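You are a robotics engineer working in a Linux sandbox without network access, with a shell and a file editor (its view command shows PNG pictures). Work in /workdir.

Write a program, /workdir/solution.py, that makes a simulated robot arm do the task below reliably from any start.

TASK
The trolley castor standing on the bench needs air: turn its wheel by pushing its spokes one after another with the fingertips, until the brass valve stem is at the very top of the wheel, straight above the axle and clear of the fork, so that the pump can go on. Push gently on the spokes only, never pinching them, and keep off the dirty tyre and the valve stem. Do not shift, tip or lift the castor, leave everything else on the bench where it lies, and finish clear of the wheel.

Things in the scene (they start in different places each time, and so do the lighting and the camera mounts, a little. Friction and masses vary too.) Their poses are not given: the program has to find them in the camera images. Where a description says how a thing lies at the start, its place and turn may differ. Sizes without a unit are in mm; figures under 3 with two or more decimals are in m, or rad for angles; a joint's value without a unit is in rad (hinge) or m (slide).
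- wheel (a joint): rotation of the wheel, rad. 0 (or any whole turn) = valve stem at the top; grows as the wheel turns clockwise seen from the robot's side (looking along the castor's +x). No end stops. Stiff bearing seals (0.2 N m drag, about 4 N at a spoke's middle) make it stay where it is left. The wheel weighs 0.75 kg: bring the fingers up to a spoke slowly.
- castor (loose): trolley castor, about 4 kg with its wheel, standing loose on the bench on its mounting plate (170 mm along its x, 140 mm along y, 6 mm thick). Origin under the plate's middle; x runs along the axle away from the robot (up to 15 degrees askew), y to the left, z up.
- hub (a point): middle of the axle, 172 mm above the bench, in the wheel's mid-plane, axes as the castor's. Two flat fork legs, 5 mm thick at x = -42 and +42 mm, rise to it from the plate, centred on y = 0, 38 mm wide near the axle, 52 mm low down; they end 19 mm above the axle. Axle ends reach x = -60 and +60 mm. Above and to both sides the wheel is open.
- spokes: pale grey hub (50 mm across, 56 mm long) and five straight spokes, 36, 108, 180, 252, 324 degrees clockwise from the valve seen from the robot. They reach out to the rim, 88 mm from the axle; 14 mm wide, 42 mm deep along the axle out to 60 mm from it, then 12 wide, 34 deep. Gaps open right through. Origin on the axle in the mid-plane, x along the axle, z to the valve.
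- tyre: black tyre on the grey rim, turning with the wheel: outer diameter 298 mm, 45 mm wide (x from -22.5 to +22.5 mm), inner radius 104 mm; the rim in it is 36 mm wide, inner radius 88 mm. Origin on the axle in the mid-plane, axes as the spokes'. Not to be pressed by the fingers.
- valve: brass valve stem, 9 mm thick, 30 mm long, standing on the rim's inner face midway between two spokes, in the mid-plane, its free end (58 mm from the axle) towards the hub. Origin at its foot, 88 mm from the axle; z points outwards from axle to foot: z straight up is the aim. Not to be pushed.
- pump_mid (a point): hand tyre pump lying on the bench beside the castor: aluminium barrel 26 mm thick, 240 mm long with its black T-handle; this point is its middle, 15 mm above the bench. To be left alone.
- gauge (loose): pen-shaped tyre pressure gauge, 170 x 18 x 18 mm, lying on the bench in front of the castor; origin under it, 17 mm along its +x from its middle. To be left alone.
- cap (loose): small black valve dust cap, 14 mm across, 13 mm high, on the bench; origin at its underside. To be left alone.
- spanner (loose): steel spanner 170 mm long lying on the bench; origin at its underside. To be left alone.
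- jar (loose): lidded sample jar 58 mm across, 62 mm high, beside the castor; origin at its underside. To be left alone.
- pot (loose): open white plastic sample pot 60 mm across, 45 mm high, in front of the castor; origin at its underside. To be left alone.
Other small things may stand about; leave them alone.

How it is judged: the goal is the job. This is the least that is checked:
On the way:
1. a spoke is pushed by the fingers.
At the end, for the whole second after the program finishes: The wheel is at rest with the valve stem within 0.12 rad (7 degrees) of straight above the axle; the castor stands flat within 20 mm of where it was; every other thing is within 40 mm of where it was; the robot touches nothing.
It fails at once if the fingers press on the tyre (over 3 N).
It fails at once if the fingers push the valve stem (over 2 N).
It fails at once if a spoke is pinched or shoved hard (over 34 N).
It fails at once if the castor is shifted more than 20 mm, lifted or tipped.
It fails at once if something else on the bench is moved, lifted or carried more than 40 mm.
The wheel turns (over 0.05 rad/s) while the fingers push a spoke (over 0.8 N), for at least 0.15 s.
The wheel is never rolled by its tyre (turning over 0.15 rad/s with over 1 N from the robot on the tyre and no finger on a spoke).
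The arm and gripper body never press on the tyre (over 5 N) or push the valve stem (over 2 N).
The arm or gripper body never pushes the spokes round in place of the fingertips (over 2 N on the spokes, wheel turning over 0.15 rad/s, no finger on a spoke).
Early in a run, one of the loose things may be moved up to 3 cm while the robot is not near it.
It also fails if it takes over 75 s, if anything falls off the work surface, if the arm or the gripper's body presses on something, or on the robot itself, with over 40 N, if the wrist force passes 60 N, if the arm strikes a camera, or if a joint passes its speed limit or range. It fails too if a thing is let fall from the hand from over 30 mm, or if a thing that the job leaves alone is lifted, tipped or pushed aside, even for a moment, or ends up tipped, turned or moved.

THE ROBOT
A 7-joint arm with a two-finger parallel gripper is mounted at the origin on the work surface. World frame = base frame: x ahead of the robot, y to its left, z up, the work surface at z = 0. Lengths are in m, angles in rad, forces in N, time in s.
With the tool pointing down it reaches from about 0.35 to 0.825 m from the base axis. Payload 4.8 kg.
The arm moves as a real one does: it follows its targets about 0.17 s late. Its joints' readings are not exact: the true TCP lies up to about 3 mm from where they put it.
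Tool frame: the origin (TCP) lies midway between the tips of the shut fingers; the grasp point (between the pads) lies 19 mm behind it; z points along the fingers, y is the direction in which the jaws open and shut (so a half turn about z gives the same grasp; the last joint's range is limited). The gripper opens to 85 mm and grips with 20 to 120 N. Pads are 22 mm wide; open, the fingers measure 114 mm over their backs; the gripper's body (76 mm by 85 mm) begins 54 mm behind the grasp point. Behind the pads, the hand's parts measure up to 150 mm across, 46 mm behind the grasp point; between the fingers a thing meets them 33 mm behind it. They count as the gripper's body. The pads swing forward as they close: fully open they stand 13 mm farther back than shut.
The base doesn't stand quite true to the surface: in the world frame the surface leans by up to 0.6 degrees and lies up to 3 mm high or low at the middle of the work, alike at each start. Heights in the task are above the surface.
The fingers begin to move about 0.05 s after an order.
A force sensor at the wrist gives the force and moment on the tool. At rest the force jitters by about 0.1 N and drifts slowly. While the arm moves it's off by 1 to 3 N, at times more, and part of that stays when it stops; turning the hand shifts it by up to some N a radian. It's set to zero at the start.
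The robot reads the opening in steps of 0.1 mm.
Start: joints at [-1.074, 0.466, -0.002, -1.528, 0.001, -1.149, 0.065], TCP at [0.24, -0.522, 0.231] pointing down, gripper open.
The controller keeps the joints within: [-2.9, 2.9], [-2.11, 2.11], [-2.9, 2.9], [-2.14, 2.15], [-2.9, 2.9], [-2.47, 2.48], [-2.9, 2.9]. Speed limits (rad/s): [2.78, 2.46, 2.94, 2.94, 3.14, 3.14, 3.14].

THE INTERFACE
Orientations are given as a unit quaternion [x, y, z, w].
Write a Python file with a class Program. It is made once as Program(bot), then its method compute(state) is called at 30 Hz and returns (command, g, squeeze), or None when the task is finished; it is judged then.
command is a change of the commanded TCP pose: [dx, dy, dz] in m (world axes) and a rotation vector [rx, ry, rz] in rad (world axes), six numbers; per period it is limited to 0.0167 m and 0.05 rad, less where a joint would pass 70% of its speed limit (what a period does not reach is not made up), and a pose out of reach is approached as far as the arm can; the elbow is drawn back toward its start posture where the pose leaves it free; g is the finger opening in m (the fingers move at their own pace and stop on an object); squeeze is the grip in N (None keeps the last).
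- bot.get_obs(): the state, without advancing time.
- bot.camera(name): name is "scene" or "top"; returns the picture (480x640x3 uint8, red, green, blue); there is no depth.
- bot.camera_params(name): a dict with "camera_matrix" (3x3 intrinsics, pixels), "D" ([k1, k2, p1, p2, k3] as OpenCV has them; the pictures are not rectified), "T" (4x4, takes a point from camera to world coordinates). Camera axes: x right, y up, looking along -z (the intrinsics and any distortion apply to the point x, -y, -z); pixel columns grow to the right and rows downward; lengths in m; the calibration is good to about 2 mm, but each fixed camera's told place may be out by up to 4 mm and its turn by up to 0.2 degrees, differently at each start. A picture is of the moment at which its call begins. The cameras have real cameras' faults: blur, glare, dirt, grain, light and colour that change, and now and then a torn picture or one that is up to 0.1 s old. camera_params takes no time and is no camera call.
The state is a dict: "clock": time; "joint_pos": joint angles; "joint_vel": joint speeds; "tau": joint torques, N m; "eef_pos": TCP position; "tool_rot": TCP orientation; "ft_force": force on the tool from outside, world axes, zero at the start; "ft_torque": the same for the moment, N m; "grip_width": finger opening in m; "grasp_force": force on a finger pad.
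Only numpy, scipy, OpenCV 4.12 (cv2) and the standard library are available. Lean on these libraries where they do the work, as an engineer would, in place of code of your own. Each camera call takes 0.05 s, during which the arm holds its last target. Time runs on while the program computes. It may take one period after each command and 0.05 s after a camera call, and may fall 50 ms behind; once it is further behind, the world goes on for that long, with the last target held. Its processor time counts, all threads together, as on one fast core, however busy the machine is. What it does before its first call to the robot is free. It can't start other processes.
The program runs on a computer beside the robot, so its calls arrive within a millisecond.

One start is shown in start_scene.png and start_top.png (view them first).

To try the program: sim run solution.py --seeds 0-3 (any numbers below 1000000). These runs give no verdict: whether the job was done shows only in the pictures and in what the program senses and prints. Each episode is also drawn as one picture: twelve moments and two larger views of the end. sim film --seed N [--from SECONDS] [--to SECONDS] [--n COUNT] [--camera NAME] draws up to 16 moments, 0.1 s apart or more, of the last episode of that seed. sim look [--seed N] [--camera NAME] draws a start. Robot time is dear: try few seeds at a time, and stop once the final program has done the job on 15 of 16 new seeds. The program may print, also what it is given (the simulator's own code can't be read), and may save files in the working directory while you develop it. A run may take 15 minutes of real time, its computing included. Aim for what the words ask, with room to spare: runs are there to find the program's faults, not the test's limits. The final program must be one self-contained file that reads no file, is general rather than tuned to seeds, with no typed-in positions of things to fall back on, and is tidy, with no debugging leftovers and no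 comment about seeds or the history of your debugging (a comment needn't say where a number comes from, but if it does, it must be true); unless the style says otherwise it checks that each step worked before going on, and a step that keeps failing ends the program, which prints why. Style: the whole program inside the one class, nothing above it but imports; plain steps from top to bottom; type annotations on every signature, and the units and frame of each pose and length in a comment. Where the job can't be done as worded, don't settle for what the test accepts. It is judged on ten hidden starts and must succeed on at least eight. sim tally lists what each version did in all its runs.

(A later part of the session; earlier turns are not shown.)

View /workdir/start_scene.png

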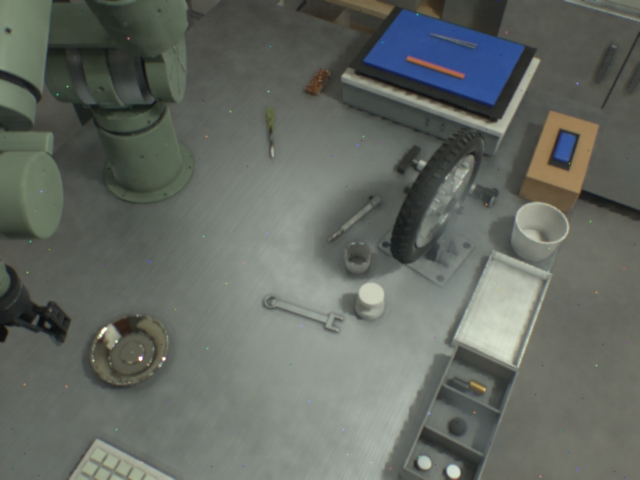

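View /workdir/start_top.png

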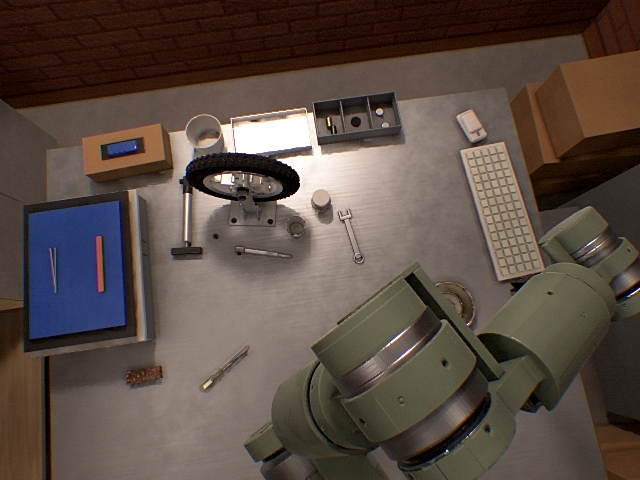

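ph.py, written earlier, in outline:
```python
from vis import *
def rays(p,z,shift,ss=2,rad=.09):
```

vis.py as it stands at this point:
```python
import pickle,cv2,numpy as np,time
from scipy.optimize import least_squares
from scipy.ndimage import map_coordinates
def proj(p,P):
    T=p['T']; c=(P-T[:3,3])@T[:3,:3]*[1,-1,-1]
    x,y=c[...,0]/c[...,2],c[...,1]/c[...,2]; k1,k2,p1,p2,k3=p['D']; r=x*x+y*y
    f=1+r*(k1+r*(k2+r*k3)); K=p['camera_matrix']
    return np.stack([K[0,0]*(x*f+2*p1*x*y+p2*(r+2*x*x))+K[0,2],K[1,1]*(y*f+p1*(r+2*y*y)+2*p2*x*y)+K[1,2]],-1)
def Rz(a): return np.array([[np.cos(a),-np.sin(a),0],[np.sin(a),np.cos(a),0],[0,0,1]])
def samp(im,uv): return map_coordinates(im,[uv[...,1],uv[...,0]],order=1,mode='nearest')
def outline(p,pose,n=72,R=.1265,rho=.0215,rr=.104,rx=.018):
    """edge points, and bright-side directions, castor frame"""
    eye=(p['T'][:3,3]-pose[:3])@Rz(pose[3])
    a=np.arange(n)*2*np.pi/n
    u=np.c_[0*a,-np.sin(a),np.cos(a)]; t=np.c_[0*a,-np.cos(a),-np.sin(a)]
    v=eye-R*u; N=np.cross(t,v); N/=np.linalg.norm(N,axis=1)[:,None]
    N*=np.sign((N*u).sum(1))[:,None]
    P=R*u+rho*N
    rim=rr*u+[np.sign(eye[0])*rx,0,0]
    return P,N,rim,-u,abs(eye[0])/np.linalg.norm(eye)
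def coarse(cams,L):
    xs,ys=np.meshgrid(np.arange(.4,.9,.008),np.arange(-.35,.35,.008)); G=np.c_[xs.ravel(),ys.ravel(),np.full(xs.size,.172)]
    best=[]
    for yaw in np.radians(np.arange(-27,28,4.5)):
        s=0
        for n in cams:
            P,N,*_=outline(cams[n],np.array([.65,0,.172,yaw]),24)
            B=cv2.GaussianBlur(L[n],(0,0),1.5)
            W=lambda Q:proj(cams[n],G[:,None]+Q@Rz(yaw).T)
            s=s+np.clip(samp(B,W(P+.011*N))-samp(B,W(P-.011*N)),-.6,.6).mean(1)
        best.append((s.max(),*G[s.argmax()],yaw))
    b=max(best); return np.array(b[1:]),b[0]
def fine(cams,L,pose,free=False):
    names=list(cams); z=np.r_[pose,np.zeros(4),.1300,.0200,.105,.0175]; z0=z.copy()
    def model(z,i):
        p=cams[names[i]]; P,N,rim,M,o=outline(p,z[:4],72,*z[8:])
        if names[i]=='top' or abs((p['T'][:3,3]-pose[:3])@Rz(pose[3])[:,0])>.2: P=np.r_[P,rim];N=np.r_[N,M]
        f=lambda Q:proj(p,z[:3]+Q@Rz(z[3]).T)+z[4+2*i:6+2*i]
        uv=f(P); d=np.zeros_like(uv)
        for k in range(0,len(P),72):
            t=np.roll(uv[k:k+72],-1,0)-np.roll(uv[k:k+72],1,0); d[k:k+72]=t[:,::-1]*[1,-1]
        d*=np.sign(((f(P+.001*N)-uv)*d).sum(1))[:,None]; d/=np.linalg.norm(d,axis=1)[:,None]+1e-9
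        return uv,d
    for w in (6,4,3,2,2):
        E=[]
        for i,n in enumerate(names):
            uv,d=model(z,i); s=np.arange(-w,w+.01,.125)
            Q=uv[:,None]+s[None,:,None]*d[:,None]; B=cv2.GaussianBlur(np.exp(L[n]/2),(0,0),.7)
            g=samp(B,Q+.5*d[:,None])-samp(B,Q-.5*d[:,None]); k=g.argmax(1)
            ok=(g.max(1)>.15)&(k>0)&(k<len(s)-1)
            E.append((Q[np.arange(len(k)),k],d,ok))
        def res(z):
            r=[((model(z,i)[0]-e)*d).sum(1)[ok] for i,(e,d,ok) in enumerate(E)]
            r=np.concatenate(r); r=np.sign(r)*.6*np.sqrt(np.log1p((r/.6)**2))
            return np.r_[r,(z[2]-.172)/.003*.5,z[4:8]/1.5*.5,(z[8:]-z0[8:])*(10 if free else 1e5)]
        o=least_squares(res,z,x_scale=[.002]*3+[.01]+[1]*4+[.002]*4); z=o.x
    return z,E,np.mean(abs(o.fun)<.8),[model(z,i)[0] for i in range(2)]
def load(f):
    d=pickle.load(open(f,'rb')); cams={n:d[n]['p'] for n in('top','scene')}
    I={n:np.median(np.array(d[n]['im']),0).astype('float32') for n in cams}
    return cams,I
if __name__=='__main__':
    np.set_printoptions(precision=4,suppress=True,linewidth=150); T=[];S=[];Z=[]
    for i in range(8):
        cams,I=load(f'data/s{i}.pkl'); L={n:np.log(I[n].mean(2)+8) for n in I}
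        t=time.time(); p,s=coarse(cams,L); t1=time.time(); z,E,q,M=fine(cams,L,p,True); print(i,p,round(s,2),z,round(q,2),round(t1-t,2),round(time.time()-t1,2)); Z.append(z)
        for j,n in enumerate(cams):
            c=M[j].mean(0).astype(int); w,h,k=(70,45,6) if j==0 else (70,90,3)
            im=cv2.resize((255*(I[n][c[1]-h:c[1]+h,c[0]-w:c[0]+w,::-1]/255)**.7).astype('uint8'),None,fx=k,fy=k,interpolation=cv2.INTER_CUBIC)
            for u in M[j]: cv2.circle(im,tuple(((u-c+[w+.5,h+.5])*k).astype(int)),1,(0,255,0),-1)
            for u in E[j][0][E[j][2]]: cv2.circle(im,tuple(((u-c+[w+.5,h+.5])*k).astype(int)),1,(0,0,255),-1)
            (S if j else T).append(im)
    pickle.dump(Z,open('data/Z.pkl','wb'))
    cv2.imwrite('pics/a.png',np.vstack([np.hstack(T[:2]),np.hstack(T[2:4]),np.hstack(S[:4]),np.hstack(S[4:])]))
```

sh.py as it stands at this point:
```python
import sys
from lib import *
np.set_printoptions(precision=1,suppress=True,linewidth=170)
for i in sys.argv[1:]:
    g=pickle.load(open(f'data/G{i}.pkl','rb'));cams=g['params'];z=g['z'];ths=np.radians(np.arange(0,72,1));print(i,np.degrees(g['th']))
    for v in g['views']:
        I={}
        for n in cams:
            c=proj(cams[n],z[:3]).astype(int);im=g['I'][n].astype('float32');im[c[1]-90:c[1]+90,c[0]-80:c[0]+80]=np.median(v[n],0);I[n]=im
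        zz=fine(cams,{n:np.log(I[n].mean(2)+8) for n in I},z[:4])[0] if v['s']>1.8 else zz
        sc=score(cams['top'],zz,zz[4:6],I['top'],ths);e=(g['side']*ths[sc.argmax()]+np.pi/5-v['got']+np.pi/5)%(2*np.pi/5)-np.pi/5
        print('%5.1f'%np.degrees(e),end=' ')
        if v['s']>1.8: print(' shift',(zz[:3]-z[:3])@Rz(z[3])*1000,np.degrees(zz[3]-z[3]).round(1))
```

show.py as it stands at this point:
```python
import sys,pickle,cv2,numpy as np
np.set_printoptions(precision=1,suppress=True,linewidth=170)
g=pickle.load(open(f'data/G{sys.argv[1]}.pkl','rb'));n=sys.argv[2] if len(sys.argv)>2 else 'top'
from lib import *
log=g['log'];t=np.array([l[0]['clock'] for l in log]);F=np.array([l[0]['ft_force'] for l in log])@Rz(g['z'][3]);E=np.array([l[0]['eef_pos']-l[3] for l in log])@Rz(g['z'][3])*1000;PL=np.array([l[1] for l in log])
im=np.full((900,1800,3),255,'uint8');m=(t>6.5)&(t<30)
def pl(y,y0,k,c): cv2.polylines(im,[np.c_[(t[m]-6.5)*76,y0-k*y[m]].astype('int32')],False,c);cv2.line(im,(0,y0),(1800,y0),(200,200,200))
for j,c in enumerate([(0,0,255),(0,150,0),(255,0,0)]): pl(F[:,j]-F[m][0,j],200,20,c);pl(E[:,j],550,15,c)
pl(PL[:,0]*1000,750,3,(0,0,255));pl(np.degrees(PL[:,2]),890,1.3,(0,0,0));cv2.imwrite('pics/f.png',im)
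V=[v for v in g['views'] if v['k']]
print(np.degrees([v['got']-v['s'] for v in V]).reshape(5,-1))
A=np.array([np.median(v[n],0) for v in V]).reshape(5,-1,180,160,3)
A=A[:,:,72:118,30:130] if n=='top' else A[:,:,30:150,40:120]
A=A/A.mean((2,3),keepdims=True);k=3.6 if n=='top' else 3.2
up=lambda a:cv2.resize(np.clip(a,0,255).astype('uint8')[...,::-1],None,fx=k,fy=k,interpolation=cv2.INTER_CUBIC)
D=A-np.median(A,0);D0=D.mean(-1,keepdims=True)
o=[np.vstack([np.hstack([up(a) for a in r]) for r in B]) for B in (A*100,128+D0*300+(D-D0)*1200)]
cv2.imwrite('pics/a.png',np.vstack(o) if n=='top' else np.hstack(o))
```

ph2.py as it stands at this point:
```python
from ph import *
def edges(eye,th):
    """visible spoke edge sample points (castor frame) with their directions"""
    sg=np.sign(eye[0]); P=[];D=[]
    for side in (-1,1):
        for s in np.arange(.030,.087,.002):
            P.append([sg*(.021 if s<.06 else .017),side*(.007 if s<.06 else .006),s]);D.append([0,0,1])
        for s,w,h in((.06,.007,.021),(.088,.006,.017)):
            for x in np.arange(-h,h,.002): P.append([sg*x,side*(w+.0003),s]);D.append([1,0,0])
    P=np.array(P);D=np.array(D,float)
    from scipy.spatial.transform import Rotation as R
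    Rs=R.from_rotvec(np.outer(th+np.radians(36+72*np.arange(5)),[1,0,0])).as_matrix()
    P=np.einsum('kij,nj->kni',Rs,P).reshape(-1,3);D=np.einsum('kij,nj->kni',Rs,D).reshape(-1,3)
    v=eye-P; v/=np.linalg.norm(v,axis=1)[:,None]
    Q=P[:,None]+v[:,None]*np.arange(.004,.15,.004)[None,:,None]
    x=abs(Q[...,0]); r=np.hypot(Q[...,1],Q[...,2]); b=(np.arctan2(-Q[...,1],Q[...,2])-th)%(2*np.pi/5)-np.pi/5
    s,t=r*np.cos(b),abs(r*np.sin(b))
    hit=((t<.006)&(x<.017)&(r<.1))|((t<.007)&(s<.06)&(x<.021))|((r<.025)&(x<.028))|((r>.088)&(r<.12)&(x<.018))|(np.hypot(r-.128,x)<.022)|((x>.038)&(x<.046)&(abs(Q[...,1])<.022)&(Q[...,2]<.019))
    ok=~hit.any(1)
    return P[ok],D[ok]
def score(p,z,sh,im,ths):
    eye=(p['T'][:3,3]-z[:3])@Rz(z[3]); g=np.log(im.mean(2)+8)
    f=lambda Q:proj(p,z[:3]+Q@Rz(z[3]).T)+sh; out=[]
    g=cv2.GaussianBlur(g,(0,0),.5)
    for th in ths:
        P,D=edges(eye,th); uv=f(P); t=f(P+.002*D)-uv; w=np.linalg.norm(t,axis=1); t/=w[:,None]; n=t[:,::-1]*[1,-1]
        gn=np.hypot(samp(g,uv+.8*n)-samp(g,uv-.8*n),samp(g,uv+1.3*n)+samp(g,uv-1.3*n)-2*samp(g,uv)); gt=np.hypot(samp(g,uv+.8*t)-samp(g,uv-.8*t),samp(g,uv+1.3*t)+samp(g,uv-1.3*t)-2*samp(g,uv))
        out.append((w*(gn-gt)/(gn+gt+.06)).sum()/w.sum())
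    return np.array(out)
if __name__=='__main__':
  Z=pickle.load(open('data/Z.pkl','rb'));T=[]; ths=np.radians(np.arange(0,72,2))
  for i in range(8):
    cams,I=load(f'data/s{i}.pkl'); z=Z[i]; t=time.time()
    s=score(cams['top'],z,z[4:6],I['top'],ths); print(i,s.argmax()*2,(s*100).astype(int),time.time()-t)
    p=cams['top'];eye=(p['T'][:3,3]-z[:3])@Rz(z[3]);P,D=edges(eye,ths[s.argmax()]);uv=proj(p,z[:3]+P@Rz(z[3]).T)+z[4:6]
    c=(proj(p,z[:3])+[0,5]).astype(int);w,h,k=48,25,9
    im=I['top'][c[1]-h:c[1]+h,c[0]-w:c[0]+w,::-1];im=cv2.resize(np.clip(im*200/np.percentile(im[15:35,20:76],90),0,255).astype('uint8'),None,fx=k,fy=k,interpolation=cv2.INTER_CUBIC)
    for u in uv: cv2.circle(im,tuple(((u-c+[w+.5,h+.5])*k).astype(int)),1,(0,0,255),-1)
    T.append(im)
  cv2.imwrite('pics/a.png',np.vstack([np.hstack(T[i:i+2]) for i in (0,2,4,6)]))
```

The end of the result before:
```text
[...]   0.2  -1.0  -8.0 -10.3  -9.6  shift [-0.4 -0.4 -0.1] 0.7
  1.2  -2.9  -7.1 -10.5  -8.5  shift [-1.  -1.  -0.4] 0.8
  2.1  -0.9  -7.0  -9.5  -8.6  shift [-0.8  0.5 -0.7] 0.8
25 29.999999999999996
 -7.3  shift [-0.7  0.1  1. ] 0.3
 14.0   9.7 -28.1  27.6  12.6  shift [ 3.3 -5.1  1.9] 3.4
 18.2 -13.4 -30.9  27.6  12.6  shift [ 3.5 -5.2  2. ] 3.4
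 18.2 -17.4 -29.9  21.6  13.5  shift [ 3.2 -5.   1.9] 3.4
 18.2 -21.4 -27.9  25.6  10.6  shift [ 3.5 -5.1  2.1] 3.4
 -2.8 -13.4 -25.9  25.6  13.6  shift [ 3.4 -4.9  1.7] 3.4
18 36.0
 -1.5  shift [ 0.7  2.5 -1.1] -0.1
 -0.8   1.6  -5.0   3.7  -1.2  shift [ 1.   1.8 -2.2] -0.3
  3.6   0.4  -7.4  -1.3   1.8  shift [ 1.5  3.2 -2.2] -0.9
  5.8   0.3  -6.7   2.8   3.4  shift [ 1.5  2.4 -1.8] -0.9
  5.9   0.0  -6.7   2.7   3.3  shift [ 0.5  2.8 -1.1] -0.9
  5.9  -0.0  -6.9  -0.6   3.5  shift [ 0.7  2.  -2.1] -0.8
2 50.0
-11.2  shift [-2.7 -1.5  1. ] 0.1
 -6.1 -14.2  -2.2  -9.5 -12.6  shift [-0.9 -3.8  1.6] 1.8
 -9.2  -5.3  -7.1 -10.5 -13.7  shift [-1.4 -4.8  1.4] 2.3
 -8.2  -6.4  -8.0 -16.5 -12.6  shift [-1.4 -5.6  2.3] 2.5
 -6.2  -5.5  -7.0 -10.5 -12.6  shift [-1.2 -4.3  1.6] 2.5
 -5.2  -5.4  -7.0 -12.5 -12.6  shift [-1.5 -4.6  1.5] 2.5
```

```bash
cd /workdir; sed -i 's|(z\[2\]-.172)/.003\*.5|(z[2]-.172)*1e5|' vis.py; cat > cal.py <<'E'
from vis import *
np.set_printoptions(precision=1,suppress=True,linewidth=150);Z0=pickle.load(open('data/Z.pkl','rb'));Z=[]
dx={4:6.1,3:-4.2,25:.5,18:-3.2,2:-3.0}
for i in range(32):
    cams,I=load(f'data/s{i}.pkl'); L={n:np.log(I[n].mean(2)+8) for n in I};p=Z0[i][:4].copy();p[2]=.172
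    z=fine(cams,L,p,True)[0];Z.append(z)
    if i in dx: print(i,dx[i],(z[:3]-Z0[i][:3])@Rz(z[3])*1000,z[4:8])
Z=np.array(Z);print(Z[:,4:8].mean(0),Z[:,4:8].std(0),Z[:,8:].mean(0)*1000,Z[:,8:].std(0)*1000)
pickle.dump(Z,open('data/Z2.pkl','wb'))
E
python3 cal.py
cat > valve.py <<'E'
import sys
from ph import *
np.set_printoptions(precision=1,suppress=True,linewidth=200)
def hits(eye,d,th):
    sg=np.sign(eye[0]); H=np.full(d.shape,np.nan);done=np.zeros(d.shape[:2],bool)
    for x in np.arange(.0215,-.02,-.0015):
        P=eye+d*((sg*x-eye[0])/d[...,:1]); r=np.hypot(P[...,1],P[...,2]); b=(np.arctan2(-P[...,1],P[...,2])-th)%(2*np.pi/5)-np.pi/5
        s,t=r*np.cos(b),abs(r*np.sin(b))
        h=((t<.006)&(abs(x)<.017))|((t<.007)&(s<.06)&(x<.021))|(r<.025)|((r>.088)&(x<.018))|(r>.104)
        n=h&~done;H[n]=P[n];done|=h
    H[~done]=P[~done]
    return H
for i in sys.argv[1:]:
  g=pickle.load(open(f'data/G{i}.pkl','rb'));z=g['z'];V=[v for v in g['views'] if v['k']];side=g['side'];tot=0
  for j,n in enumerate(('top','scene')):
    p=g['params'][n];eye,d,lo,hi=rays(p,z,z[4+2*j:6+2*j],1);c=proj(p,z[:3]).astype(int)-[80,90];lo=lo-c;hi=hi-c
    A=np.array([np.mean(v[n],0) for v in V]).reshape(5,5,180,160,3)[:,:,lo[1]:hi[1],lo[0]:hi[0]]
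    S=np.zeros((5,5,5))
    for m in range(5):
        th=side*(V[m]['s']-np.radians(36+(4 if side>0 else 0)));H=hits(eye,d,th);r=np.hypot(H[...,1],H[...,2]);ins=(r<.093)&(abs(H[...,0])<.0165)
        B=np.array([cv2.GaussianBlur(a,(0,0),1.) for a in A[:,m]])+10
        Y=np.log(B[...,0]*B[...,1])/2-np.log(B[...,2]);Y-=Y.mean(0);Y-=np.median(Y[:,r<.1],1)[:,None,None]
        for gp in range(5):
            a=th+side*gp*2*np.pi/5;u=np.array([0,-np.sin(a),np.cos(a)]);ang=(np.arctan2(-H[...,1],H[...,2])-a+np.pi)%(2*np.pi)-np.pi
            w=ins*(abs(ang)<np.pi/5)*(r>.035);w=w/np.sqrt(w.sum()+5)
            S[:,m,gp]=(Y*w).sum((1,2))*100
    T=np.array([[[S[k,m,(h+k)%5] for m in range(5)] for k in range(5)] for h in range(5)])
    print(i,n,round(np.degrees(np.arcsin(eye[0]/np.linalg.norm(eye)))),T.sum((1,2))/5,'sd',S.std().round(1));tot=tot+T
    h=T.sum((1,2)).argmax();print('   by angle',np.roll(T[h],h,0).ravel())
E
python3 valve.py 3 18 2 25
```

```text
2 -3.0 [-0.8  4.2 -7.3] [ 0.2  0.5 -2.7 -2.1]
3 -4.2 [-0.4  2.3 -4.6] [ 1.3  1.8 -3.2 -0.3]
4 6.1 [ 1.6  6.  -3.7] [ 0.5 -0.1  0.6 -0.4]
18 -3.2 [-0.9  1.  -2.3] [-0.1  1.8  0.1 -0.4]
25 0.5 [-1.3  1.  -1.5] [-2.2  1.6  0.1  0. ]
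[-0.2  1.2 -1.1 -0.2] [0.8 1.1 1.2 0.8] [130.2  20.4 105.2  17.4] [0.8 0.5 0.4 0.4]
3 top -16 [ -8.9   2.3  25.9 -10.6  -2.2] sd 5.1
   by angle [-0.6  4.8  1.7  9.  13.7  1.1  4.2  0.7 -1.8 -0.9 11.5 12.6  7.4 -1.6  3.9  0.3  2.6  2.3  3.1 10.8  3.7 17.7 12.8  7.5  3.2]
3 scene 13 [-9.4 -4.9 28.  -5.  -0. ] sd 6.4
   by angle [17.2  3.8  1.   3.3  0.4 34.9 24.3 18.2 -0.3 -0.5  6.2  2.7 -2.3 -3.6 -2.3 -0.3  4.3  1.9 -0.9 -3.  -5.5 -3.2  3.2 13.1 27.6]
18 top -14 [-1.4  0.7 14.1 -5.5 -3.2] sd 2.5
   by angle [-1.2  2.8  7.9  4.5  3.4  0.4 -0.9  2.8  0.6  0.4  7.9  0.9  1.4  3.1  5.8 -0.1  0.3 -0.4  6.6  4.9  3.4  3.3  3.8  3.1  5.7]
18 scene 16 [-8.2 -7.4 43.  -8.2 -9.5] sd 6.1
   by angle [ 6.9  6.4  8.7  9.2  4.5  8.7  5.  15.3  6.1  9.9  4.4  5.9  3.4 -0.5  2.8  4.2 13.7 21.5  6.8  4.5  5.4  9.5  0.9 11.4 40.5]
2 top -16 [ -8.9  -6.   -7.4  65.4 -20.1] sd 9.3
   by angle [ 7.4 -7.4 10.5 -3.7 19.3 13.5 20.3 13.8 10.6 -1.1 13.2 13.   9.1 15.9 33.2 21.2 18.9  7.  10.9 15.6 13.9 13.6 11.1 33.5 13.7]
2 scene 8 [-1.8 -3.5  0.7  6.3  0.6] sd 2.6
   by angle [ 4.   0.6  2.   0.6  0.3  3.   3.6  7.8  0.7 -1.1  3.9 -0.3  1.9 -0.5 -0.5 -1.4  3.5 -1.3 -0.1 -0.7 -1.1  1.8  2.4 -1.5  4. ]
25 top -14 [ 2.5  0.4  1.9  0.4 -3.5] sd 2.2
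   by angle [-1.6  3.   0.1  2.   2.  -1.2  1.2  1.2  1.4 -0.7  0.9 -0.2 -4.   0.8 -0.5  2.   1.6  4.8 -0.5  1.8  3.6 -2.5 -1.3  0.8 -2.1]
25 scene 10 [ 0.3  0.9 -0.9 -0.9  0.6] sd 0.8
   by angle [ 0.8  0.4  1.3 -0.  -0.4  0.8  1.  -0.1  0.5 -0.2  0.1  0.4 -0.1 -0.5  0.2 -0.4 -0.2 -0.1 -0.   0.1  0.5  0.8  0.3  0.4 -0.9]
```

```bash
cd /workdir; cat > tread.py <<'E'
import sys
from ph2 import *
np.set_printoptions(precision=1,suppress=True,linewidth=200)
def views(i):
    g=pickle.load(open(f'data/G{i}.pkl','rb'));cams=g['params'];z=g['z'].copy();z[2]=.172;out=[]
    for v in g['views'][1:]:
        I={}
        for n in cams:
            c=proj(cams[n],g['z'][:3]).astype(int);im=g['I'][n].astype('float32');im[c[1]-90:c[1]+90,c[0]-80:c[0]+80]=np.mean(v[n],0);I[n]=im
        out.append(dict(I=I,z=fine(cams,{n:np.log(I[n].mean(2)+8) for n in I},z[:4])[0],got=v['got'],k=v['k']))
    return g,out
def tread(p,z,im,N):
    a=np.radians(np.arange(-60,60,.25));o=0
    for x,r in((-.010,.148),(-.014,.146)):
        s=samp(np.log(im.mean(2)+8),proj(p,z[:3]+np.c_[0*a+x,-r*np.sin(a),r*np.cos(a)]@Rz(z[3]).T)+z[4:6]);s=s-cv2.GaussianBlur(s[None],(0,0),25)[0]
        o=o+(np.exp(1j*np.outer(N,a))*s*np.hanning(len(a))).sum(1)
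    return o
if __name__=='__main__':
  D={}
  for i,h in((3,2),(18,2),(2,3)):
    g,V=views(i);N=np.arange(30,70);T=np.array([tread(g['params']['top'],v['z'],v['I']['top'],N) for v in V])
    th=np.array([g['side']*(v['got']-np.pi/5+(h+v['k']-1)*2*np.pi/5) for v in V])
    print(i,N[abs(T).mean(0).argsort()[::-1][:4]],N[abs((T*np.exp(-1j*np.outer(th,N))).reshape(5,5,-1).mean(0)).mean(0).argsort()[::-1][:4]])
    n=N[abs((T*np.exp(-1j*np.outer(th,N))).reshape(5,5,-1).mean(0)).mean(0).argmax()];print(np.degrees(np.angle(T[:,n-30]*np.exp(-1j*n*th))/n*g['side']).reshape(5,5))
    D[i]=(g['params'],g['side'],V,th)
  pickle.dump(D,open('/tmp/D.pkl','wb'))
E
python3 tread.py
```

```text
3 [47 48 46 49] [48 53 43 47]
[[ 2.3  2.4 -1.5  3.4  3. ]
 [ 2.3 -0.8 -1.8  3.5  3.3]
 [ 1.9 -1.  -2.   3.4  3.2]
 [ 1.9 -0.7 -2.   3.2  3.2]
 [ 2.1 -1.  -2.1  3.4  3.6]]
18 [47 48 46 49] [48 53 47 49]
[[-3.6 -3.7 -3.1  0.9 -0.1]
 [ 0.6 -2.3  3.5 -0.1 -0.2]
 [-3.3  0.4  0.1 -0.2 -0.2]
 [-3.1  0.6  0.5  0.1  0. ]
 [-3.2 -1.3 -0.  -0.1 -0. ]]
2 [47 48 46 49] [48 47 53 46]
[[-2.6 -3.3 -3.5  1.5  1.2]
 [-3.5  3.3  3.2  1.1  1. ]
 [ 3.2  2.9  3.   1.3  1.2]
 [ 3.   2.7  3.1  1.3  0.9]
 [ 3.   2.8  2.8  1.3  0.7]]
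```

```bash
cd /workdir; cat > tune.py <<'E'
from tread import *
from scipy.spatial.transform import Rotation as R
D=pickle.load(open('/tmp/D.pkl','rb'));U={3:[2,-.9,-2,-4.2,-4.2],2:[-4.5,-4.7,-4.4,-6.2,-6.5],18:[4.3,.6,0,0,0]}
def vis(eye,P):
    v=eye-P; v/=np.linalg.norm(v,axis=1)[:,None]
    return P[:,None]+v[:,None]*np.arange(.005,.15,.004)[None,:,None]
def solid(Q,th):
    x=abs(Q[...,0]); r=np.hypot(Q[...,1],Q[...,2]); b=(np.arctan2(-Q[...,1],Q[...,2])-th)%(2*np.pi/5)-np.pi/5
    s,t=r*np.cos(b),abs(r*np.sin(b))
    return ((t<.006)&(x<.017)&(r<.1))|((t<.007)&(s<.06)&(x<.021))|((r<.025)&(x<.028))|((r>.088)&(r<.12)&(x<.018))|(np.hypot(r-.128,x)<.022)|((x>.038)&(x<.046)&(abs(Q[...,1])<.022)&(Q[...,2]<.019))
# oriented edge strength along axial lines on the spoke sides, as a function of s
ss=np.arange(.024,.092,.001);acc=np.zeros((3,5,len(ss)));cnt=acc.copy()
views=[]
for i,(par,side,V,th) in D.items():
    for m,(v,t) in enumerate(zip(V,th)):
        T=tread(par['top'],v['z'],v['I']['top'],np.array([48]))[0];t0=t+side*np.radians(U[i][m%5]);t=t0+np.angle(T*np.exp(-48j*t0))/48-np.radians(2)
        views.append((i,par,side,v,t))
pickle.dump(views,open('/tmp/views.pkl','wb'))
if __name__=='__main__':
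  out=[]
  for i in (3,2,18):
    row=[]
    for (j,par,side,v,t) in [w for w in views if w[0]==i][15:20]:
        p=par['top'];z=v['z'];eye=(p['T'][:3,3]-z[:3])@Rz(z[3]);P,_=edges(eye,t);uv=proj(p,z[:3]+P@Rz(z[3]).T)+z[4:6]
        c=(proj(p,z[:3])+[0,6]).astype(int);w,h,k=42,17,7
        im=v['I']['top'][c[1]-h:c[1]+h,c[0]-w:c[0]+w,::-1];im=cv2.resize(np.clip(im*200/np.percentile(im[10:25,20:64],90),0,255).astype('uint8'),None,fx=k,fy=k,interpolation=cv2.INTER_CUBIC);im0=im.copy()
        for u in uv: cv2.circle(im,tuple(((u-c+[w+.5,h+.5])*k).astype(int)),1,(0,0,255),-1)
        row.append(im)
    out.append(np.vstack(row))
  cv2.imwrite('pics/a.png',np.hstack(out))
E
python3 tune.py
```

View /workdir/pics/a.png

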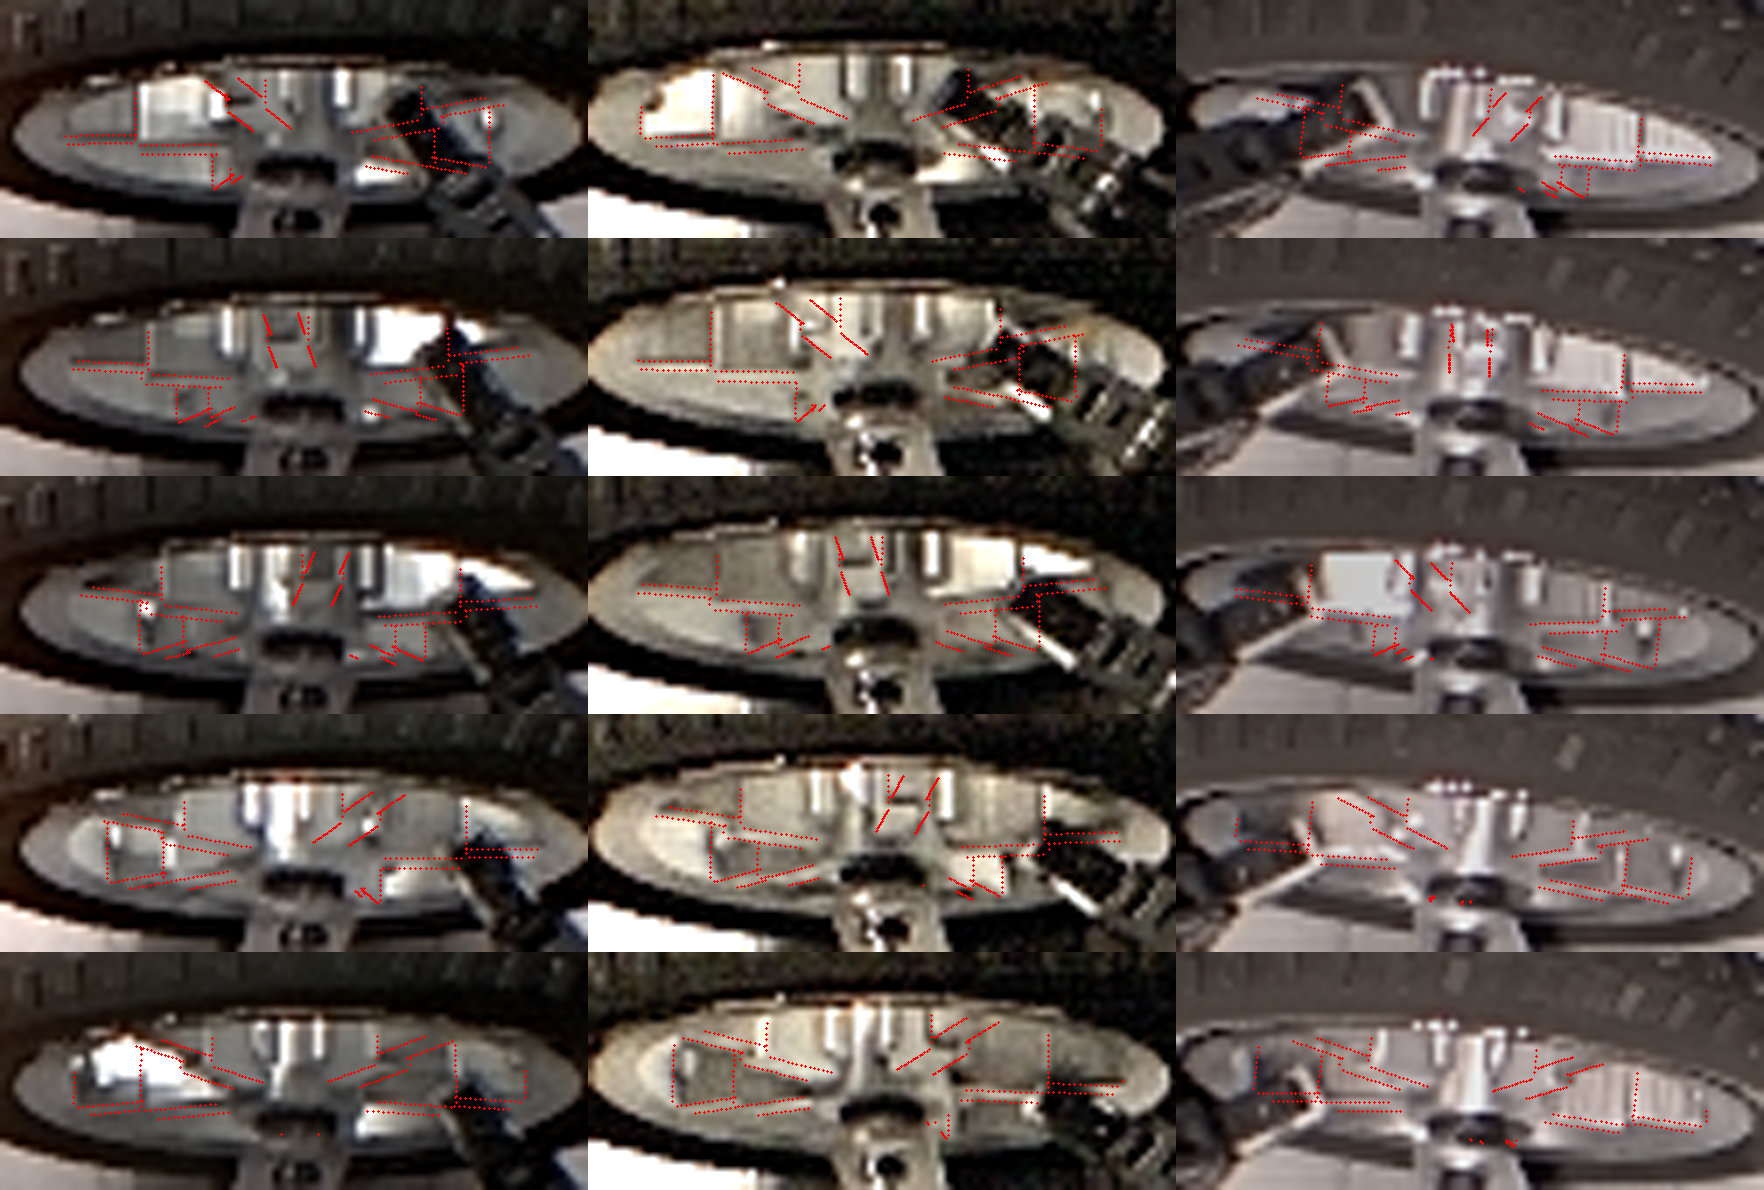

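```bash
cd /workdir; cat > tune2.py <<'E'
from tread import *
from scipy.spatial.transform import Rotation as R
exec('def vis'+open('tune.py').read().split('def vis')[1].split('# oriented')[0])
views=pickle.load(open('/tmp/views.pkl','rb'))
def group(name):
    P=[];D=[]
    for sd in(-1,1):
        if name=='front':
            for s in np.arange(.032,.084,.002): P.append([-(.021 if s<.06 else .017),sd*(.007 if s<.06 else .006),s]);D.append([0,0,1])
        else:
            s,t=name
            for x in np.arange(-.017,.017,.002): P.append([x,sd*t,s]);D.append([1,0,0])
    return np.array(P),np.array(D,float)
offs=np.radians(np.arange(-14,14.1,1))
def sc(par,side,v,t,G):
    p=par['top'];z=v['z'];eye=(p['T'][:3,3]-z[:3])@Rz(z[3]);g=cv2.GaussianBlur(np.log(v['I']['top'].mean(2)+8),(0,0),.5)
    f=lambda Q:proj(p,z[:3]+Q@Rz(z[3]).T)+z[4:6];P,D=G
    Rs=R.from_rotvec(np.outer(t+np.radians(36+72*np.arange(5)),[1,0,0])).as_matrix()
    P=np.einsum('kij,nj->kni',Rs,P).reshape(-1,3);D=np.einsum('kij,nj->kni',Rs,D).reshape(-1,3)
    ok=~solid(vis(eye,P),t).any(1)&(side*P[:,1]>-.022);P=P[ok];D=D[ok]
    Rs=R.from_rotvec(np.outer(offs,[1,0,0])).as_matrix();P=np.einsum('kij,nj->kni',Rs,P);D=np.einsum('kij,nj->kni',Rs,D)
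    uv=f(P); t=f(P+.002*D)-uv; w=np.linalg.norm(t,axis=-1); t/=w[...,None]; n=t[...,::-1]*[1,-1]
    e=lambda n:np.hypot(samp(g,uv+.8*n)-samp(g,uv-.8*n),samp(g,uv+1.3*n)+samp(g,uv-1.3*n)-2*samp(g,uv))
    gn,gt=e(n),e(t);return (w*(gn-gt)/(gn+gt+.06)).sum(1)
if __name__=='__main__':
 for name in ['front',(.06,.007),(.058,.007),(.062,.007),(.088,.006),(.085,.008),(.083,.008),(.081,.008),(.026,.008),(.029,.008),(.032,.008)]:
    S=np.array([sc(*w[1:],group(name)) for w in views]).reshape(3,5,5,-1)[:,2:].mean(1)
    print(name,'pk',S.max(-1).mean().round(1),'rng',np.ptp(S.mean((0,1))).round(1),*[(S[i].argmax(-1)-14) for i in range(3)],S.mean(1).argmax(-1)-14)
E
python3 tune2.py
```

```text
front pk 25.0 rng 11.7 [ 2  2 -3 -3 -2] [ 1  1  7 -1  7] [ 4  4  0 -7 -6] [1 0 0]
(0.06, 0.007) pk 4.4 rng 1.5 [-1  1 13 -9 -2] [  8  -8 -11  -2 -10] [14 13 -1 -3 -4] [ -1 -10  -1]
(0.058, 0.007) pk 4.5 rng 1.5 [ -2 -14  -2  -8  -3] [  8   5 -12  -1   6] [14 -4  3 -3 -1] [-3  6 -1]
(0.062, 0.007) pk 4.0 rng 1.0 [ 11  14  11 -12  -9] [-13  -9 -12   1  13] [-12  13  13   3  -6] [  7 -12  13]
(0.088, 0.006) pk 0.7 rng 2.6 [-10  11  -7   3  10] [ 5  6  1  0 -5] [ 7 -7  3  3 -3] [2 1 3]
(0.085, 0.008) pk 0.5 rng 2.3 [-11   2  -7   5  12] [ 5  6  0 -2 -6] [ 8 -8  2  3 -1] [ 2 -3  0]
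(0.083, 0.008) pk 0.2 rng 1.9 [-5  3 -6 12  1] [ 13   6  -4  -7 -14] [-13  -8   3   5   0] [ 3 -5  1]
(0.081, 0.008) pk 0.2 rng 1.8 [-10   3   8  11   1] [ 14  -6  -5 -12 -14] [-3 -8  3  7  4] [ 2 -6  4]
(0.026, 0.008) pk 7.2 rng 1.5 [-14  12   6   8  10] [-13  11  14  -8 -10] [-14 -13  10   6   5] [ 9 -9  7]
(0.029, 0.008) pk 6.2 rng 1.2 [-14   4 -14   6   6] [ -9 -14  14  14  -4] [  2 -14  -9 -14 -14] [  5 -10 -13]
(0.032, 0.008) pk 5.7 rng 1.1 [-10  -7 -14 -10   8] [-14 -14  14  13  14] [ 2 11 -8 -5 14] [-10  13  -8]
```

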